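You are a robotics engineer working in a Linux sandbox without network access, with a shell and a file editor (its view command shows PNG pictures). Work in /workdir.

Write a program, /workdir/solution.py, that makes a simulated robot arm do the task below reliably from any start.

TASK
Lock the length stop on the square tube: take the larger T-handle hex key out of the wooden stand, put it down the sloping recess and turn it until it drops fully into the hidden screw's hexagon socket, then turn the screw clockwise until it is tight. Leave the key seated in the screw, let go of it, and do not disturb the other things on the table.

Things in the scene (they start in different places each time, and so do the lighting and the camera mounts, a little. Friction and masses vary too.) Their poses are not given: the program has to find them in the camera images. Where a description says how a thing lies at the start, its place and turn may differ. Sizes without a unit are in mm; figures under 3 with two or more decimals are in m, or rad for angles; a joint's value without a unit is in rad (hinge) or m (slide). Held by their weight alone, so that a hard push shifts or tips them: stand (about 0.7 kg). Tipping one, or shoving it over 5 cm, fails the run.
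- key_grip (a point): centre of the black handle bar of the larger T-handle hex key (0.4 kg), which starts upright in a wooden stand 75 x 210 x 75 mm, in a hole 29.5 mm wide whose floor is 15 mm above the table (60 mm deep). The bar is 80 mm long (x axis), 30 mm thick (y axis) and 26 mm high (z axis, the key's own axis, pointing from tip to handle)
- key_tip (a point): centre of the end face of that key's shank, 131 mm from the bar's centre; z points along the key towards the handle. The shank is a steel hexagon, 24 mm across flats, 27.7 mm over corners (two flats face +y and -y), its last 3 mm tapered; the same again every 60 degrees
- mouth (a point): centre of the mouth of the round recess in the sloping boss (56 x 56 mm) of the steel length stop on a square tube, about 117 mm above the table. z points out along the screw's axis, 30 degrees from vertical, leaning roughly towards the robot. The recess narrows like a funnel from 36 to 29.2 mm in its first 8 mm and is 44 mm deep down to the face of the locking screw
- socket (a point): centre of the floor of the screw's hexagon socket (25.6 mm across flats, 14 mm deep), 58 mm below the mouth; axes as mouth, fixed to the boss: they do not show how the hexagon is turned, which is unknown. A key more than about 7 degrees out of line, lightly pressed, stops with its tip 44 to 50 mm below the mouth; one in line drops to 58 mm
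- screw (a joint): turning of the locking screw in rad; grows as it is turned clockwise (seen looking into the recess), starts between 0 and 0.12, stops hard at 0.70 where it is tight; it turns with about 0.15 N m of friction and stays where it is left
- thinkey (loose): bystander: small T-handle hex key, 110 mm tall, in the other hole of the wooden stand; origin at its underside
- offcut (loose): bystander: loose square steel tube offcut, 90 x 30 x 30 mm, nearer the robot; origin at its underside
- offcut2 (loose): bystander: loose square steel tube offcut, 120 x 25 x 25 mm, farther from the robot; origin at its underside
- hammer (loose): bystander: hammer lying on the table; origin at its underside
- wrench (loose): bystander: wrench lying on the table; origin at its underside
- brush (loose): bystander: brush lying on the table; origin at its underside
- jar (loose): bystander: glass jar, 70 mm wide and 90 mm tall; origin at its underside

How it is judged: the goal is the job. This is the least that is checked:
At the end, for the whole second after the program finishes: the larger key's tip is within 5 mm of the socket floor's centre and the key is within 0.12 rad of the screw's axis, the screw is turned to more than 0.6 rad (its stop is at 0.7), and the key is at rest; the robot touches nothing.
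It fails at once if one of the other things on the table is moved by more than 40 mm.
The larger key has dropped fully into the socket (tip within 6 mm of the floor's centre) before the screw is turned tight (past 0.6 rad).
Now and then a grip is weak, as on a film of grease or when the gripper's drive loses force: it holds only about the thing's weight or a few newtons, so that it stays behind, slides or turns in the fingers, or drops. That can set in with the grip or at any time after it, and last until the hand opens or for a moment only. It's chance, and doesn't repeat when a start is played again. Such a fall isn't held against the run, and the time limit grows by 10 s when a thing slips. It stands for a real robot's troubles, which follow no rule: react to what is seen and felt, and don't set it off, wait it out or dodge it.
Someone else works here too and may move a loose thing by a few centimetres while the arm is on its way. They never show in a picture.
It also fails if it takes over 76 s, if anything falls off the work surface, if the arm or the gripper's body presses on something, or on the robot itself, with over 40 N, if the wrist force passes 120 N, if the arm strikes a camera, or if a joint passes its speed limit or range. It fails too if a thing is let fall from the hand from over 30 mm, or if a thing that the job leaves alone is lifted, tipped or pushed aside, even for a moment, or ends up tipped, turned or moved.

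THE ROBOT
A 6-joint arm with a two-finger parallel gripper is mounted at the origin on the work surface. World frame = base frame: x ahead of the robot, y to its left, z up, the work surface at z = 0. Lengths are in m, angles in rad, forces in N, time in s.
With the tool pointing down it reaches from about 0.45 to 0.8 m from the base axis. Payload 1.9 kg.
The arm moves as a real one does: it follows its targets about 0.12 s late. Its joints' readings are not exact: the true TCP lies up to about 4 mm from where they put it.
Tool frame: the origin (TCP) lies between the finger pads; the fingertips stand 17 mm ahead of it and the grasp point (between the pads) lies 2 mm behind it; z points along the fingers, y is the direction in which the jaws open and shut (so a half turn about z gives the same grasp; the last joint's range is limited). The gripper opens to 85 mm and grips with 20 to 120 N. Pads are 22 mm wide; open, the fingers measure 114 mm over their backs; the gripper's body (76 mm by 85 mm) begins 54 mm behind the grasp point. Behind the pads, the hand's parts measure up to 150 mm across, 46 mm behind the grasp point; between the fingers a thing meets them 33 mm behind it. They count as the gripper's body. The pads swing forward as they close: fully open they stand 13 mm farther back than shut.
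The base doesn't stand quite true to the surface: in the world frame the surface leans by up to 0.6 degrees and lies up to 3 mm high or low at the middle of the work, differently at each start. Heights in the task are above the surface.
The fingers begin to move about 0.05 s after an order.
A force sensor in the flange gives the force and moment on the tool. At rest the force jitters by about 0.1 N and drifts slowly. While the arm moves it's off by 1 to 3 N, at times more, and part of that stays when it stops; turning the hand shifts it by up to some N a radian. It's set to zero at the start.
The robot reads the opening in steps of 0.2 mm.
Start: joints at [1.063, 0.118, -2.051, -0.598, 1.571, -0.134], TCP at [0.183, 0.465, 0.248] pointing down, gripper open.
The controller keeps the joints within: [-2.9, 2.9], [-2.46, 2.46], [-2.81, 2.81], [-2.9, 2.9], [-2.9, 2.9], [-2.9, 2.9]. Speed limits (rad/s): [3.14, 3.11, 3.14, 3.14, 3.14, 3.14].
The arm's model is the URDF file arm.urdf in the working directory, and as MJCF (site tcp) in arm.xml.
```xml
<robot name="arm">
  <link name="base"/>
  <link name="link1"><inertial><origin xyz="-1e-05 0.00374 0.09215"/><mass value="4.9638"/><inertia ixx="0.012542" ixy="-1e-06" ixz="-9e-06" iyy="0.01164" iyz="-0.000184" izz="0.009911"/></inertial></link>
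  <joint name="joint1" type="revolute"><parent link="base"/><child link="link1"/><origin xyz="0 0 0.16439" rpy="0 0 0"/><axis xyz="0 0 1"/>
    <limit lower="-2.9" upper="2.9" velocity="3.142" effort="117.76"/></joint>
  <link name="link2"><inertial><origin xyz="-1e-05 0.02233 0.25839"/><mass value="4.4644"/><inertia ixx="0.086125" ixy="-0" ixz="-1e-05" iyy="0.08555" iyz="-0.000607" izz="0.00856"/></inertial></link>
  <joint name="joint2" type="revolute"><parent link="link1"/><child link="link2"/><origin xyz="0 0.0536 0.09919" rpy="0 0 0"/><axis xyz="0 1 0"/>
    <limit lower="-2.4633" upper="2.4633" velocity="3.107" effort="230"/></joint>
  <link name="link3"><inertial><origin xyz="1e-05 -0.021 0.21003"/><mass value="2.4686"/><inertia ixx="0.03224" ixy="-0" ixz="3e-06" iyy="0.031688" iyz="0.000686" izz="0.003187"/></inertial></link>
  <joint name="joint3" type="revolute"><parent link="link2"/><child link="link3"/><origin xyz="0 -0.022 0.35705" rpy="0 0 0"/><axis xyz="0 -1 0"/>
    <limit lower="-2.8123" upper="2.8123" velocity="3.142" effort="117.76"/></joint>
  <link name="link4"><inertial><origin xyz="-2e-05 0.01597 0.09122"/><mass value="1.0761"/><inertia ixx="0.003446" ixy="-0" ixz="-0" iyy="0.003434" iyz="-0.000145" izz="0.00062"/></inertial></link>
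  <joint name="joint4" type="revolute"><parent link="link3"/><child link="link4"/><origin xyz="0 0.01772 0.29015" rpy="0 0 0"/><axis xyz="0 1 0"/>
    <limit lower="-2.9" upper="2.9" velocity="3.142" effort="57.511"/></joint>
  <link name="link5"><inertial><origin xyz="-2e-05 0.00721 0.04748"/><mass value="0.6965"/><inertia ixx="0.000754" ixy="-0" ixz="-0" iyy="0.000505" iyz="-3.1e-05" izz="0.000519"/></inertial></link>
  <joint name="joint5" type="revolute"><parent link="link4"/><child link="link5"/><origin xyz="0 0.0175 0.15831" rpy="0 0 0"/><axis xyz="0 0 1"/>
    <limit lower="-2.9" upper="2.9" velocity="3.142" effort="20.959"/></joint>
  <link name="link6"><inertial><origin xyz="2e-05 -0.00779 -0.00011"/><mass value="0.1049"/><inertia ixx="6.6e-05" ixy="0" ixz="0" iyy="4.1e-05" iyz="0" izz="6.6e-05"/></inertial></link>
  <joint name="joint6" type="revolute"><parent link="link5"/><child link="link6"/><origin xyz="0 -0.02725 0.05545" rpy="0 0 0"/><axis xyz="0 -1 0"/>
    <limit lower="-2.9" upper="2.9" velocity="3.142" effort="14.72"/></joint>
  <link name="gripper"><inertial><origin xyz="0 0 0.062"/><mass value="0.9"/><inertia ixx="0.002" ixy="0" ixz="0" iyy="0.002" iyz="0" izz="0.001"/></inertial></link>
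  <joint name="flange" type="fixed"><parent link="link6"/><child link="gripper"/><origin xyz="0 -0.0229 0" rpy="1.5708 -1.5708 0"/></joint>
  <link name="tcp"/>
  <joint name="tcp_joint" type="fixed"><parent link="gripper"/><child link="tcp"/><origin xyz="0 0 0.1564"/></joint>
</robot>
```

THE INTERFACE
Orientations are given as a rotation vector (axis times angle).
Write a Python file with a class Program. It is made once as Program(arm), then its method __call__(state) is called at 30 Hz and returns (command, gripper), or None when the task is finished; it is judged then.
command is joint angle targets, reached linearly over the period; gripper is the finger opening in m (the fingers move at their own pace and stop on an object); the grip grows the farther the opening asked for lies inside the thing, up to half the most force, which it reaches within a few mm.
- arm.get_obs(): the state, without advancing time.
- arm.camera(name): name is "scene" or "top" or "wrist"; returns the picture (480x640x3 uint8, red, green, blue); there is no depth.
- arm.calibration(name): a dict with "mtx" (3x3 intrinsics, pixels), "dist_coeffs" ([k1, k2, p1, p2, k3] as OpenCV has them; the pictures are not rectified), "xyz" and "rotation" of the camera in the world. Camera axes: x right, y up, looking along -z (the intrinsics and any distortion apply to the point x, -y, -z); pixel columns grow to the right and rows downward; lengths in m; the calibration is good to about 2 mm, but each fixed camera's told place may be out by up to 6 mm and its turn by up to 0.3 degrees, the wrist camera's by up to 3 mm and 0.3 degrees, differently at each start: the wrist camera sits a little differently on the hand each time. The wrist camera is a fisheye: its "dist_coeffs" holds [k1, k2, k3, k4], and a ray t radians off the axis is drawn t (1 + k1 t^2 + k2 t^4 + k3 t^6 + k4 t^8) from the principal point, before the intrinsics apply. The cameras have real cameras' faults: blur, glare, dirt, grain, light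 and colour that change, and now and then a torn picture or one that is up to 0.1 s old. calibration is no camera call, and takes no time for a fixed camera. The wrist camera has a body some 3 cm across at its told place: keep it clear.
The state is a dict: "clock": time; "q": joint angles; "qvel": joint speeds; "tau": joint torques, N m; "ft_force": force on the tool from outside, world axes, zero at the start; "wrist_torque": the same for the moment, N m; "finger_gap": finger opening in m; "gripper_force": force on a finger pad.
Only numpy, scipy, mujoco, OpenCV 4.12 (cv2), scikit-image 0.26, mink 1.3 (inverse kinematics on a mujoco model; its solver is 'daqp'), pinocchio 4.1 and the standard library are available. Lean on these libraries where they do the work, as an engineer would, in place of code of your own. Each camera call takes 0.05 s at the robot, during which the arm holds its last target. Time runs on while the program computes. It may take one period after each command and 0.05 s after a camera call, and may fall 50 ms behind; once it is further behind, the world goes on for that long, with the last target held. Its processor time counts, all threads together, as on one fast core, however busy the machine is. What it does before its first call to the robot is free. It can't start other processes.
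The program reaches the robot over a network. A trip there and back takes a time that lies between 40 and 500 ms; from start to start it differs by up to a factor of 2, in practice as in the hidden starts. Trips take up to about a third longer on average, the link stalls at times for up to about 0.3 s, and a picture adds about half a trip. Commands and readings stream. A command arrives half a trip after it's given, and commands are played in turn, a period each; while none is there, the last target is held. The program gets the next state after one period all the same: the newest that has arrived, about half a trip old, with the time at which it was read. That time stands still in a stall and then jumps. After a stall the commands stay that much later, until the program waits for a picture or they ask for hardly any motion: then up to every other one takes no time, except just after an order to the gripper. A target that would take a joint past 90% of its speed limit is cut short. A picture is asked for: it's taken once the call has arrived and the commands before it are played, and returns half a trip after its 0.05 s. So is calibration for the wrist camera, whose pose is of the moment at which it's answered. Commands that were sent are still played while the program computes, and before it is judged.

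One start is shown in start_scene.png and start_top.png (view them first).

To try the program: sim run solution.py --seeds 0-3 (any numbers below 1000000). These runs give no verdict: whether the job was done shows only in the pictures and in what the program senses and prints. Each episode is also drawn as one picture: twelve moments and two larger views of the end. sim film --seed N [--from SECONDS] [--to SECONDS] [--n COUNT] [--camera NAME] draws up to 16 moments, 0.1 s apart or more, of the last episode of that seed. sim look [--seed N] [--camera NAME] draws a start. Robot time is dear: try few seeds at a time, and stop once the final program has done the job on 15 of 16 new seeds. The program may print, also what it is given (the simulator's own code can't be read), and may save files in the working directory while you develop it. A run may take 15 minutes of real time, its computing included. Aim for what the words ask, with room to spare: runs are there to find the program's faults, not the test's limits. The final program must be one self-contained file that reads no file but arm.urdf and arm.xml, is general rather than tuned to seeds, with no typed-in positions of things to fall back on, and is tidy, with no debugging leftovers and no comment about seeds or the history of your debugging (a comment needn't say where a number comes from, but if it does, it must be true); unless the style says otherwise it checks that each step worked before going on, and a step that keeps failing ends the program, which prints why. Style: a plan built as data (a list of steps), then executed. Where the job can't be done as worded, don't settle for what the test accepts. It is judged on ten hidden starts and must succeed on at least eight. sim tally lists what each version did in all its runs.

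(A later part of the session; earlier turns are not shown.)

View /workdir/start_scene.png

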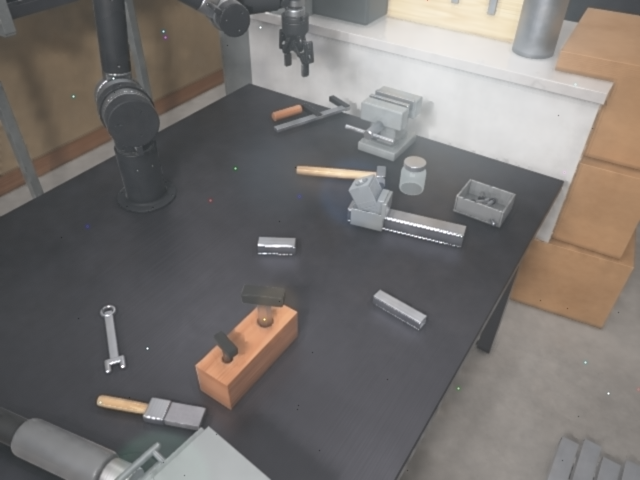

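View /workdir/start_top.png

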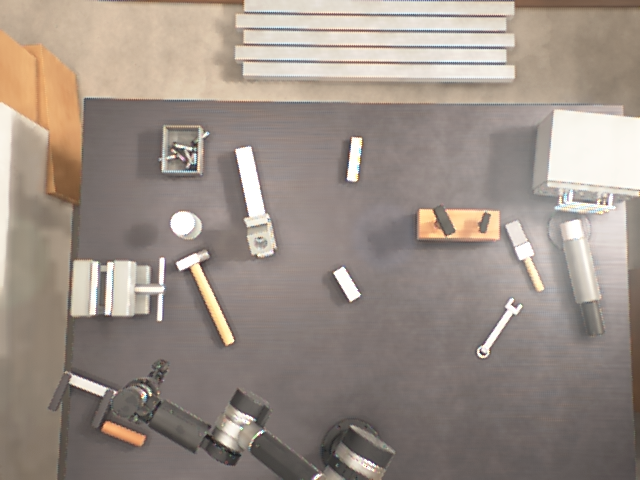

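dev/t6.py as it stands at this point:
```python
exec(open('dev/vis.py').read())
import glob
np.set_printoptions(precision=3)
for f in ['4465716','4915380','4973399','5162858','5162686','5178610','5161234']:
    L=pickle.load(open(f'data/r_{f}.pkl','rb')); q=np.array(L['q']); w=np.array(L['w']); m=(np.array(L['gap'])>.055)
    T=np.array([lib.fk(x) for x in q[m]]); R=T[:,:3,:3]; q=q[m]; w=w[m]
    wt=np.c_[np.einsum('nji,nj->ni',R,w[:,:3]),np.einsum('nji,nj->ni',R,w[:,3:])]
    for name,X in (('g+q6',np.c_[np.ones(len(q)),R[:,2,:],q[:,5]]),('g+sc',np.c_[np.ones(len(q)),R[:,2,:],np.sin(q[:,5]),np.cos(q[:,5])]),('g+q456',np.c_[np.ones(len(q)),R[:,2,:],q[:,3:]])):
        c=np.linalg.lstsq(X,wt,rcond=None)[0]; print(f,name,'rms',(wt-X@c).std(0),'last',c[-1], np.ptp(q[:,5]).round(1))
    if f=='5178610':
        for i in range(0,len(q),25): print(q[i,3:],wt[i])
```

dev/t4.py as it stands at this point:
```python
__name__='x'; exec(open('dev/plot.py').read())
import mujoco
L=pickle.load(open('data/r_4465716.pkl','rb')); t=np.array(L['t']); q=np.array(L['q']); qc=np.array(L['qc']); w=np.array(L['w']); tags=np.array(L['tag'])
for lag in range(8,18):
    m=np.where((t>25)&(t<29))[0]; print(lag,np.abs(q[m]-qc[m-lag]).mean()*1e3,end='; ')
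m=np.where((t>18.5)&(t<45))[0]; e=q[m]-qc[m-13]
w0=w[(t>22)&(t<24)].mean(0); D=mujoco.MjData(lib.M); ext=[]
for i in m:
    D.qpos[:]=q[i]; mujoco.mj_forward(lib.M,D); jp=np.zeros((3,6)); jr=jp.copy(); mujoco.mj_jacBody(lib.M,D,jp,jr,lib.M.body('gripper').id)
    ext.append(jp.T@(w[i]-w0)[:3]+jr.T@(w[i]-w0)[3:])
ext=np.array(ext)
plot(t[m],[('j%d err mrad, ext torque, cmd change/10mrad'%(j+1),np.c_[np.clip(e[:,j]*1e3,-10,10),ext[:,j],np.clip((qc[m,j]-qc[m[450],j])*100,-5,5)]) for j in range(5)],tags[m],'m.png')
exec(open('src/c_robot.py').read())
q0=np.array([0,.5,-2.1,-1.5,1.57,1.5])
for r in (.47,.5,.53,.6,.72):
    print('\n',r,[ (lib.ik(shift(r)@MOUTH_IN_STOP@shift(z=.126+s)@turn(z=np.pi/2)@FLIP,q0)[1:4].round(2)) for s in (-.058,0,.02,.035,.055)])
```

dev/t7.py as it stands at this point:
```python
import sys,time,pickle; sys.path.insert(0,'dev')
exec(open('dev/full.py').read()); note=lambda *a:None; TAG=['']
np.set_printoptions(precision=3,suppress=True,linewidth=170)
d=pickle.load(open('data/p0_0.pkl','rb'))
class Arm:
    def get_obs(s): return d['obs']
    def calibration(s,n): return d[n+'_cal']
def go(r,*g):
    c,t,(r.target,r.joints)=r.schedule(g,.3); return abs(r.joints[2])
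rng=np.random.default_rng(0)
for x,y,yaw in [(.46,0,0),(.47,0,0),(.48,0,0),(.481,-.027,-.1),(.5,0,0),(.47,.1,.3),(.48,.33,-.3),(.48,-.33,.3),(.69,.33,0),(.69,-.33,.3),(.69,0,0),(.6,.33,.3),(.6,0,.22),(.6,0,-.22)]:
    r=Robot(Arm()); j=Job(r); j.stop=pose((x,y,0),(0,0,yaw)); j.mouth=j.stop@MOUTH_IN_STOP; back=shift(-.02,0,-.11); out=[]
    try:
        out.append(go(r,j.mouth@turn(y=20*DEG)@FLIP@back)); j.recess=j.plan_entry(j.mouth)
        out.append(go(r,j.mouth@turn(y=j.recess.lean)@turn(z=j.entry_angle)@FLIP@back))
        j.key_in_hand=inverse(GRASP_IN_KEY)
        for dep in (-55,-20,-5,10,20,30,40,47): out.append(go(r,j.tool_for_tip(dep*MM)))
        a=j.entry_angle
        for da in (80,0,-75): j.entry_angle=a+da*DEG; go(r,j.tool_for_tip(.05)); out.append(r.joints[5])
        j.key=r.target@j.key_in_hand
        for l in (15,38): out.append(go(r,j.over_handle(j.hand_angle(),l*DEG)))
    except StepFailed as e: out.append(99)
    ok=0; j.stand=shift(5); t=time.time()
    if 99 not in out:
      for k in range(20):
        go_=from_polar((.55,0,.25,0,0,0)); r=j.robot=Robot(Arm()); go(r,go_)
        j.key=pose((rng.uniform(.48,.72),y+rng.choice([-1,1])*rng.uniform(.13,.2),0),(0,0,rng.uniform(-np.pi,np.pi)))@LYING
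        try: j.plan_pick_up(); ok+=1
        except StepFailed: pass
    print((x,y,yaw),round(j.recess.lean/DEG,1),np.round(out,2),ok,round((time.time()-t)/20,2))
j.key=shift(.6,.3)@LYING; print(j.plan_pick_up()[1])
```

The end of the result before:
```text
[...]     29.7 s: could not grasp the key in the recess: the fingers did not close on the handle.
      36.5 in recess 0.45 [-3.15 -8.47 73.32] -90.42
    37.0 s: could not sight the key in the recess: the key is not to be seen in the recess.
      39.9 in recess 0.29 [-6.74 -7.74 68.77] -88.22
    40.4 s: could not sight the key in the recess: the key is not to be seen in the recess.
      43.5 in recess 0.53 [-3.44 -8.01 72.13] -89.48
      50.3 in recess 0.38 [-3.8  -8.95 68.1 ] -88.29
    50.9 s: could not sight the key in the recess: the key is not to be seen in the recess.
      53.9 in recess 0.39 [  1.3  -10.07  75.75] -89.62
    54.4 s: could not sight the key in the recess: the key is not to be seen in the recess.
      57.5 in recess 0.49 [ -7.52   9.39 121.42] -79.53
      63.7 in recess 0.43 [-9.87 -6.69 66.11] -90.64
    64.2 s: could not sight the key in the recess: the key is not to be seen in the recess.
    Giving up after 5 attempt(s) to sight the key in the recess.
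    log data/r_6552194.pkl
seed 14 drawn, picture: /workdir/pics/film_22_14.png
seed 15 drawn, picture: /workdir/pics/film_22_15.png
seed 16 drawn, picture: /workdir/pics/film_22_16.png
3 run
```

```bash
cd /workdir; cat > dev/sheet.py <<'E'
import sys,pickle,cv2,numpy as np
ims=[]
for a in sys.argv[1:]:
    f,lo,hi=a.split(':'); L=pickle.load(open(f'data/r_{f}.pkl','rb'))
    for i,v in enumerate(L['views']):
        if float(lo)<=v['t']<=float(hi):
            im=v['args'][0][...,::-1].copy(); cv2.putText(im,'%s #%d %s %.1f'%(f,i,v['tag'],v['t']),(5,20),0,.55,(0,255,255),2); ims.append(im)
ims+=[ims[0]*0]*(-len(ims)%3); cv2.imwrite('m.png',np.vstack([np.hstack(ims[i:i+3]) for i in range(0,len(ims),3)]))
E
python dev/sheet.py 6521182:19:30 6521066:19:30 6552194:19:26 6521066:4:7.5 6521066:15:16
```

View /workdir/m.png

View /workdir/pics/film_22_16.png

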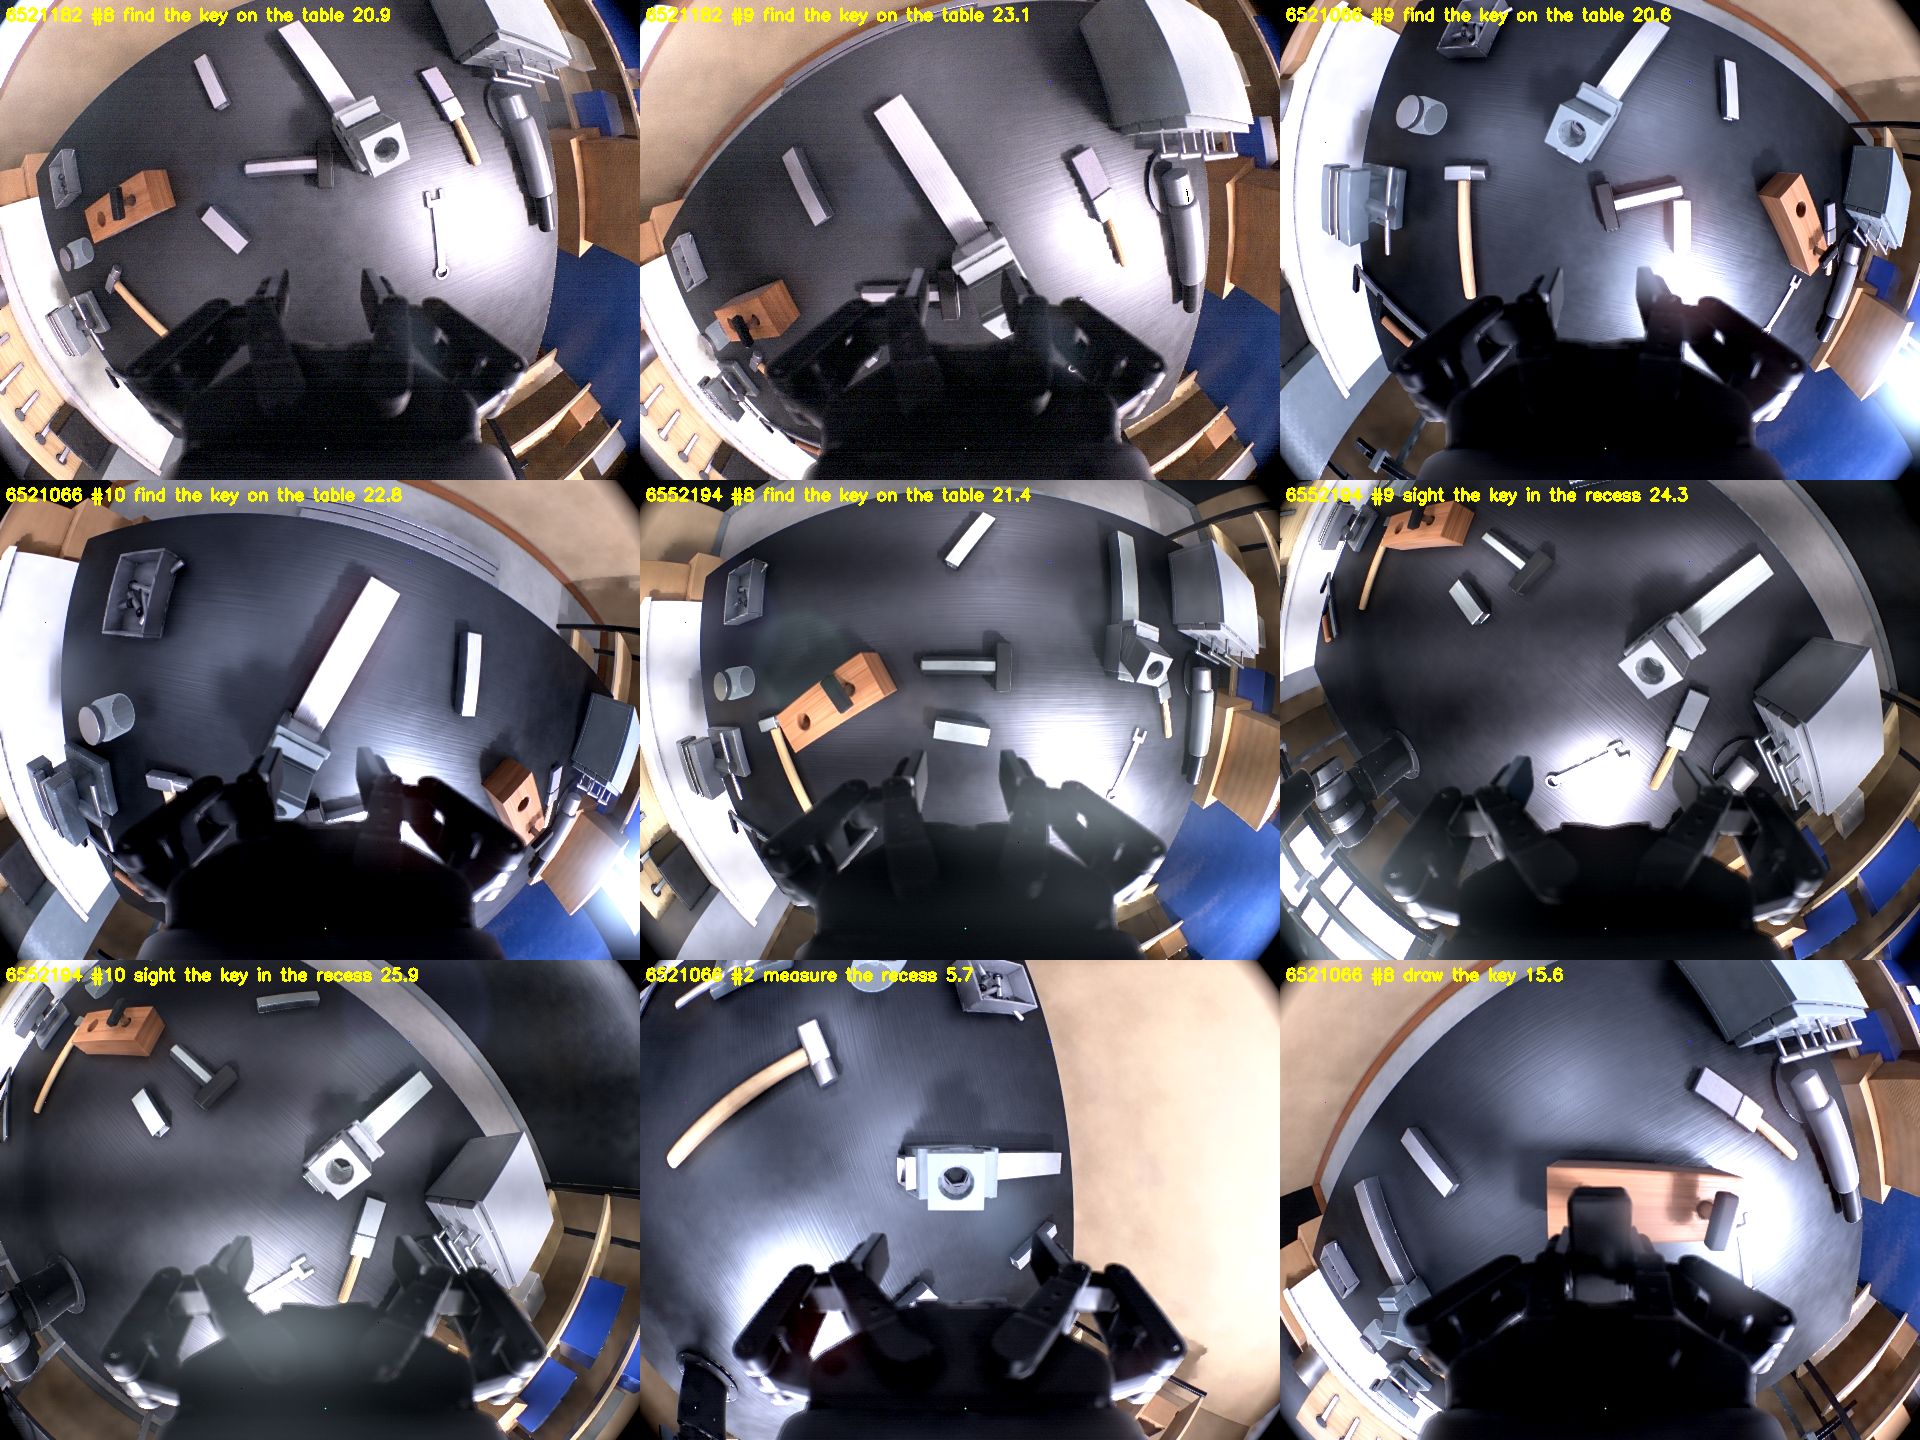

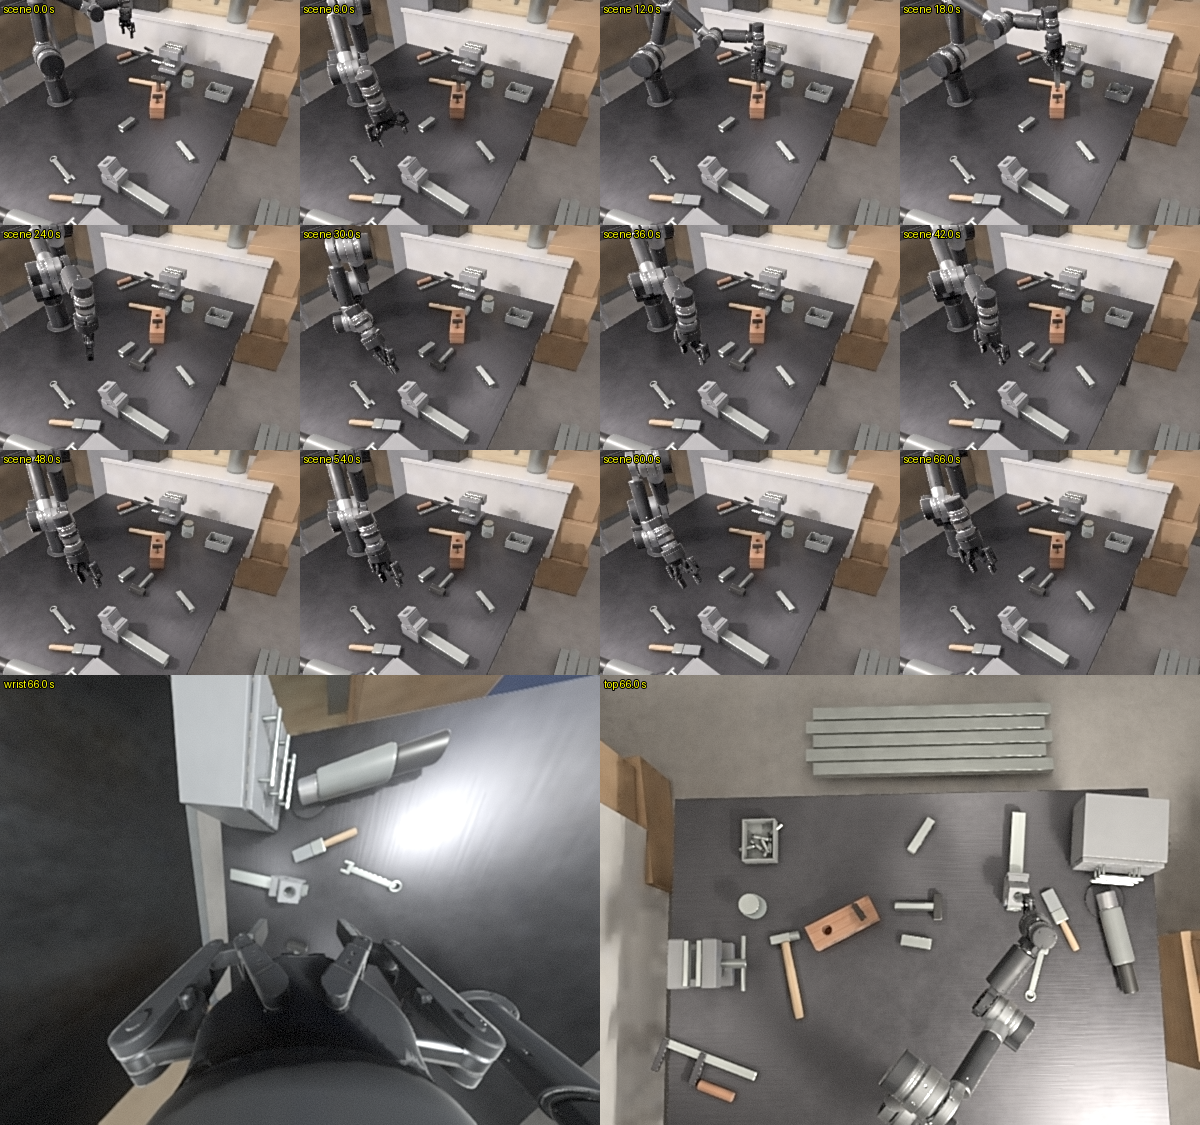

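```bash
cd /workdir; cat > dev/t8.py <<'E'
__name__='x'; exec(open('dev/plot.py').read()); exec(open('dev/full.py').read())
ims=[]
for f,i in (('6521182',8),('6521066',9),('6552194',8),('6552194',10),('6521182',9)):
    L=pickle.load(open(f'data/r_{f}.pkl','rb')); J=L['job']; v=View(*L['views'][i]['args'])
    below=shift(*v.camera[:2,3],J['stop'][2,3]); off=nearby(.21 if i!=10 else .33,.006,np.pi,6*DEG)
    print(f)
    for k in range(5):
        t=time.process_time()
        a,s0=search(lying_key_edges,v,below,off,2.0); a,s1=search(lying_key_edges,v,a,nearby(.014,.002,9*DEG,1.5*DEG))
        r=fit(lying_key_edges,[v],a,(.005,.005,.002,DEG,DEG,3*DEG)); p=(inverse(below)@a)[:2,3]
        K=r.frame@LYING
        lum=lambda P:sample(v.image,v.project(place(K,np.array(P)*MM))).mean()
        print('  ',a[:2,3],round(heading(a)/DEG),round(s0,2),round(s1,2),round(r.support,2),'handle',round(lum([(x,15,0) for x in range(-30,31,6)])),'shank',round(lum([(x,10,z) for z in range(-120,-20,10) for x in(-8,0,8)])),round(time.process_time()-t,2))
        off=off[np.hypot(*(off[:,:2]-p).T)>.045]
        if k<2: ims.append(draw(v,[(lying_key_edges,r.frame)],3,(130,130)))
cv2.imwrite('m.png',tile(ims,5))
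E
python dev/t8.py
```

View /workdir/m.png

```text
6521182
   [ 0.6663 -0.2342] 14 0.5 0.55 0.66 handle 233 shank 249 0.58
   [ 0.7418 -0.0308] 11 0.43 0.37 0.77 handle 75 shank 200 0.37
   [ 0.5632 -0.1253] 77 0.41 0.53 0.55 handle 61 shank 175 0.37
   [ 0.5163 -0.1092] 163 0.34 0.34 0.58 handle 227 shank 95 0.36
   [ 0.5616 -0.1757] 92 0.33 0.36 0.45 handle 115 shank 116 0.35
6521066
   [0.7146 0.1723] -17 0.6 0.56 0.67 handle 204 shank 250 0.4
   [0.5234 0.0877] -60 0.59 0.67 0.65 handle 103 shank 207 0.5
   [0.4551 0.3775] -170 0.47 0.8 0.92 handle 222 shank 205 0.36
   [0.5058 0.0185] -159 0.45 0.41 0.38 handle 208 shank 201 0.35
   [ 0.7527 -0.0426] 17 0.42 0.35 0.65 handle 77 shank 200 0.35
6552194
   [ 0.5852 -0.0281] 86 0.46 0.52 0.79 handle 84 shank 142 0.41
   [ 0.7832 -0.0102] -32 0.43 0.38 0.61 handle 82 shank 248 0.5
   [ 0.792  -0.0773] -123 0.37 0.39 0.53 handle 255 shank 117 0.38
   [0.5292 0.2074] 29 0.35 0.36 0.44 handle 98 shank 71 0.37
   [0.5931 0.0796] -69 0.34 0.35 0.42 handle 109 shank 60 0.36
6552194
   [ 0.7297 -0.3247] -3 0.6 0.51 0.55 handle 222 shank 246 1.25
   [ 0.5821 -0.0243] 90 0.48 0.6 0.72 handle 56 shank 139 0.91
   [ 0.8432 -0.034 ] 159 0.43 0.35 0.54 handle 33 shank 87 0.91
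   [ 0.8561 -0.3303] 177 0.42 0.34 0.57 handle 75 shank 219 1.06
   [ 0.4677 -0.0303] 83 0.4 0.41 0.4 handle 101 shank 238 0.91
6521182
   [ 0.5321 -0.2473] -167 0.48 0.64 0.75 handle 240 shank 42 0.47
   [ 0.6281 -0.2233] 14 0.48 0.54 0.71 handle 240 shank 200 0.38
   [ 0.7414 -0.0286] 9 0.4 0.42 0.75 handle 68 shank 125 0.37
   [ 0.5759 -0.2414] 104 0.38 0.4 0.73 handle 170 shank 147 0.36
   [ 0.6442 -0.4601] -87 0.34 0.29 0.47 handle 229 shank 169 0.36
```

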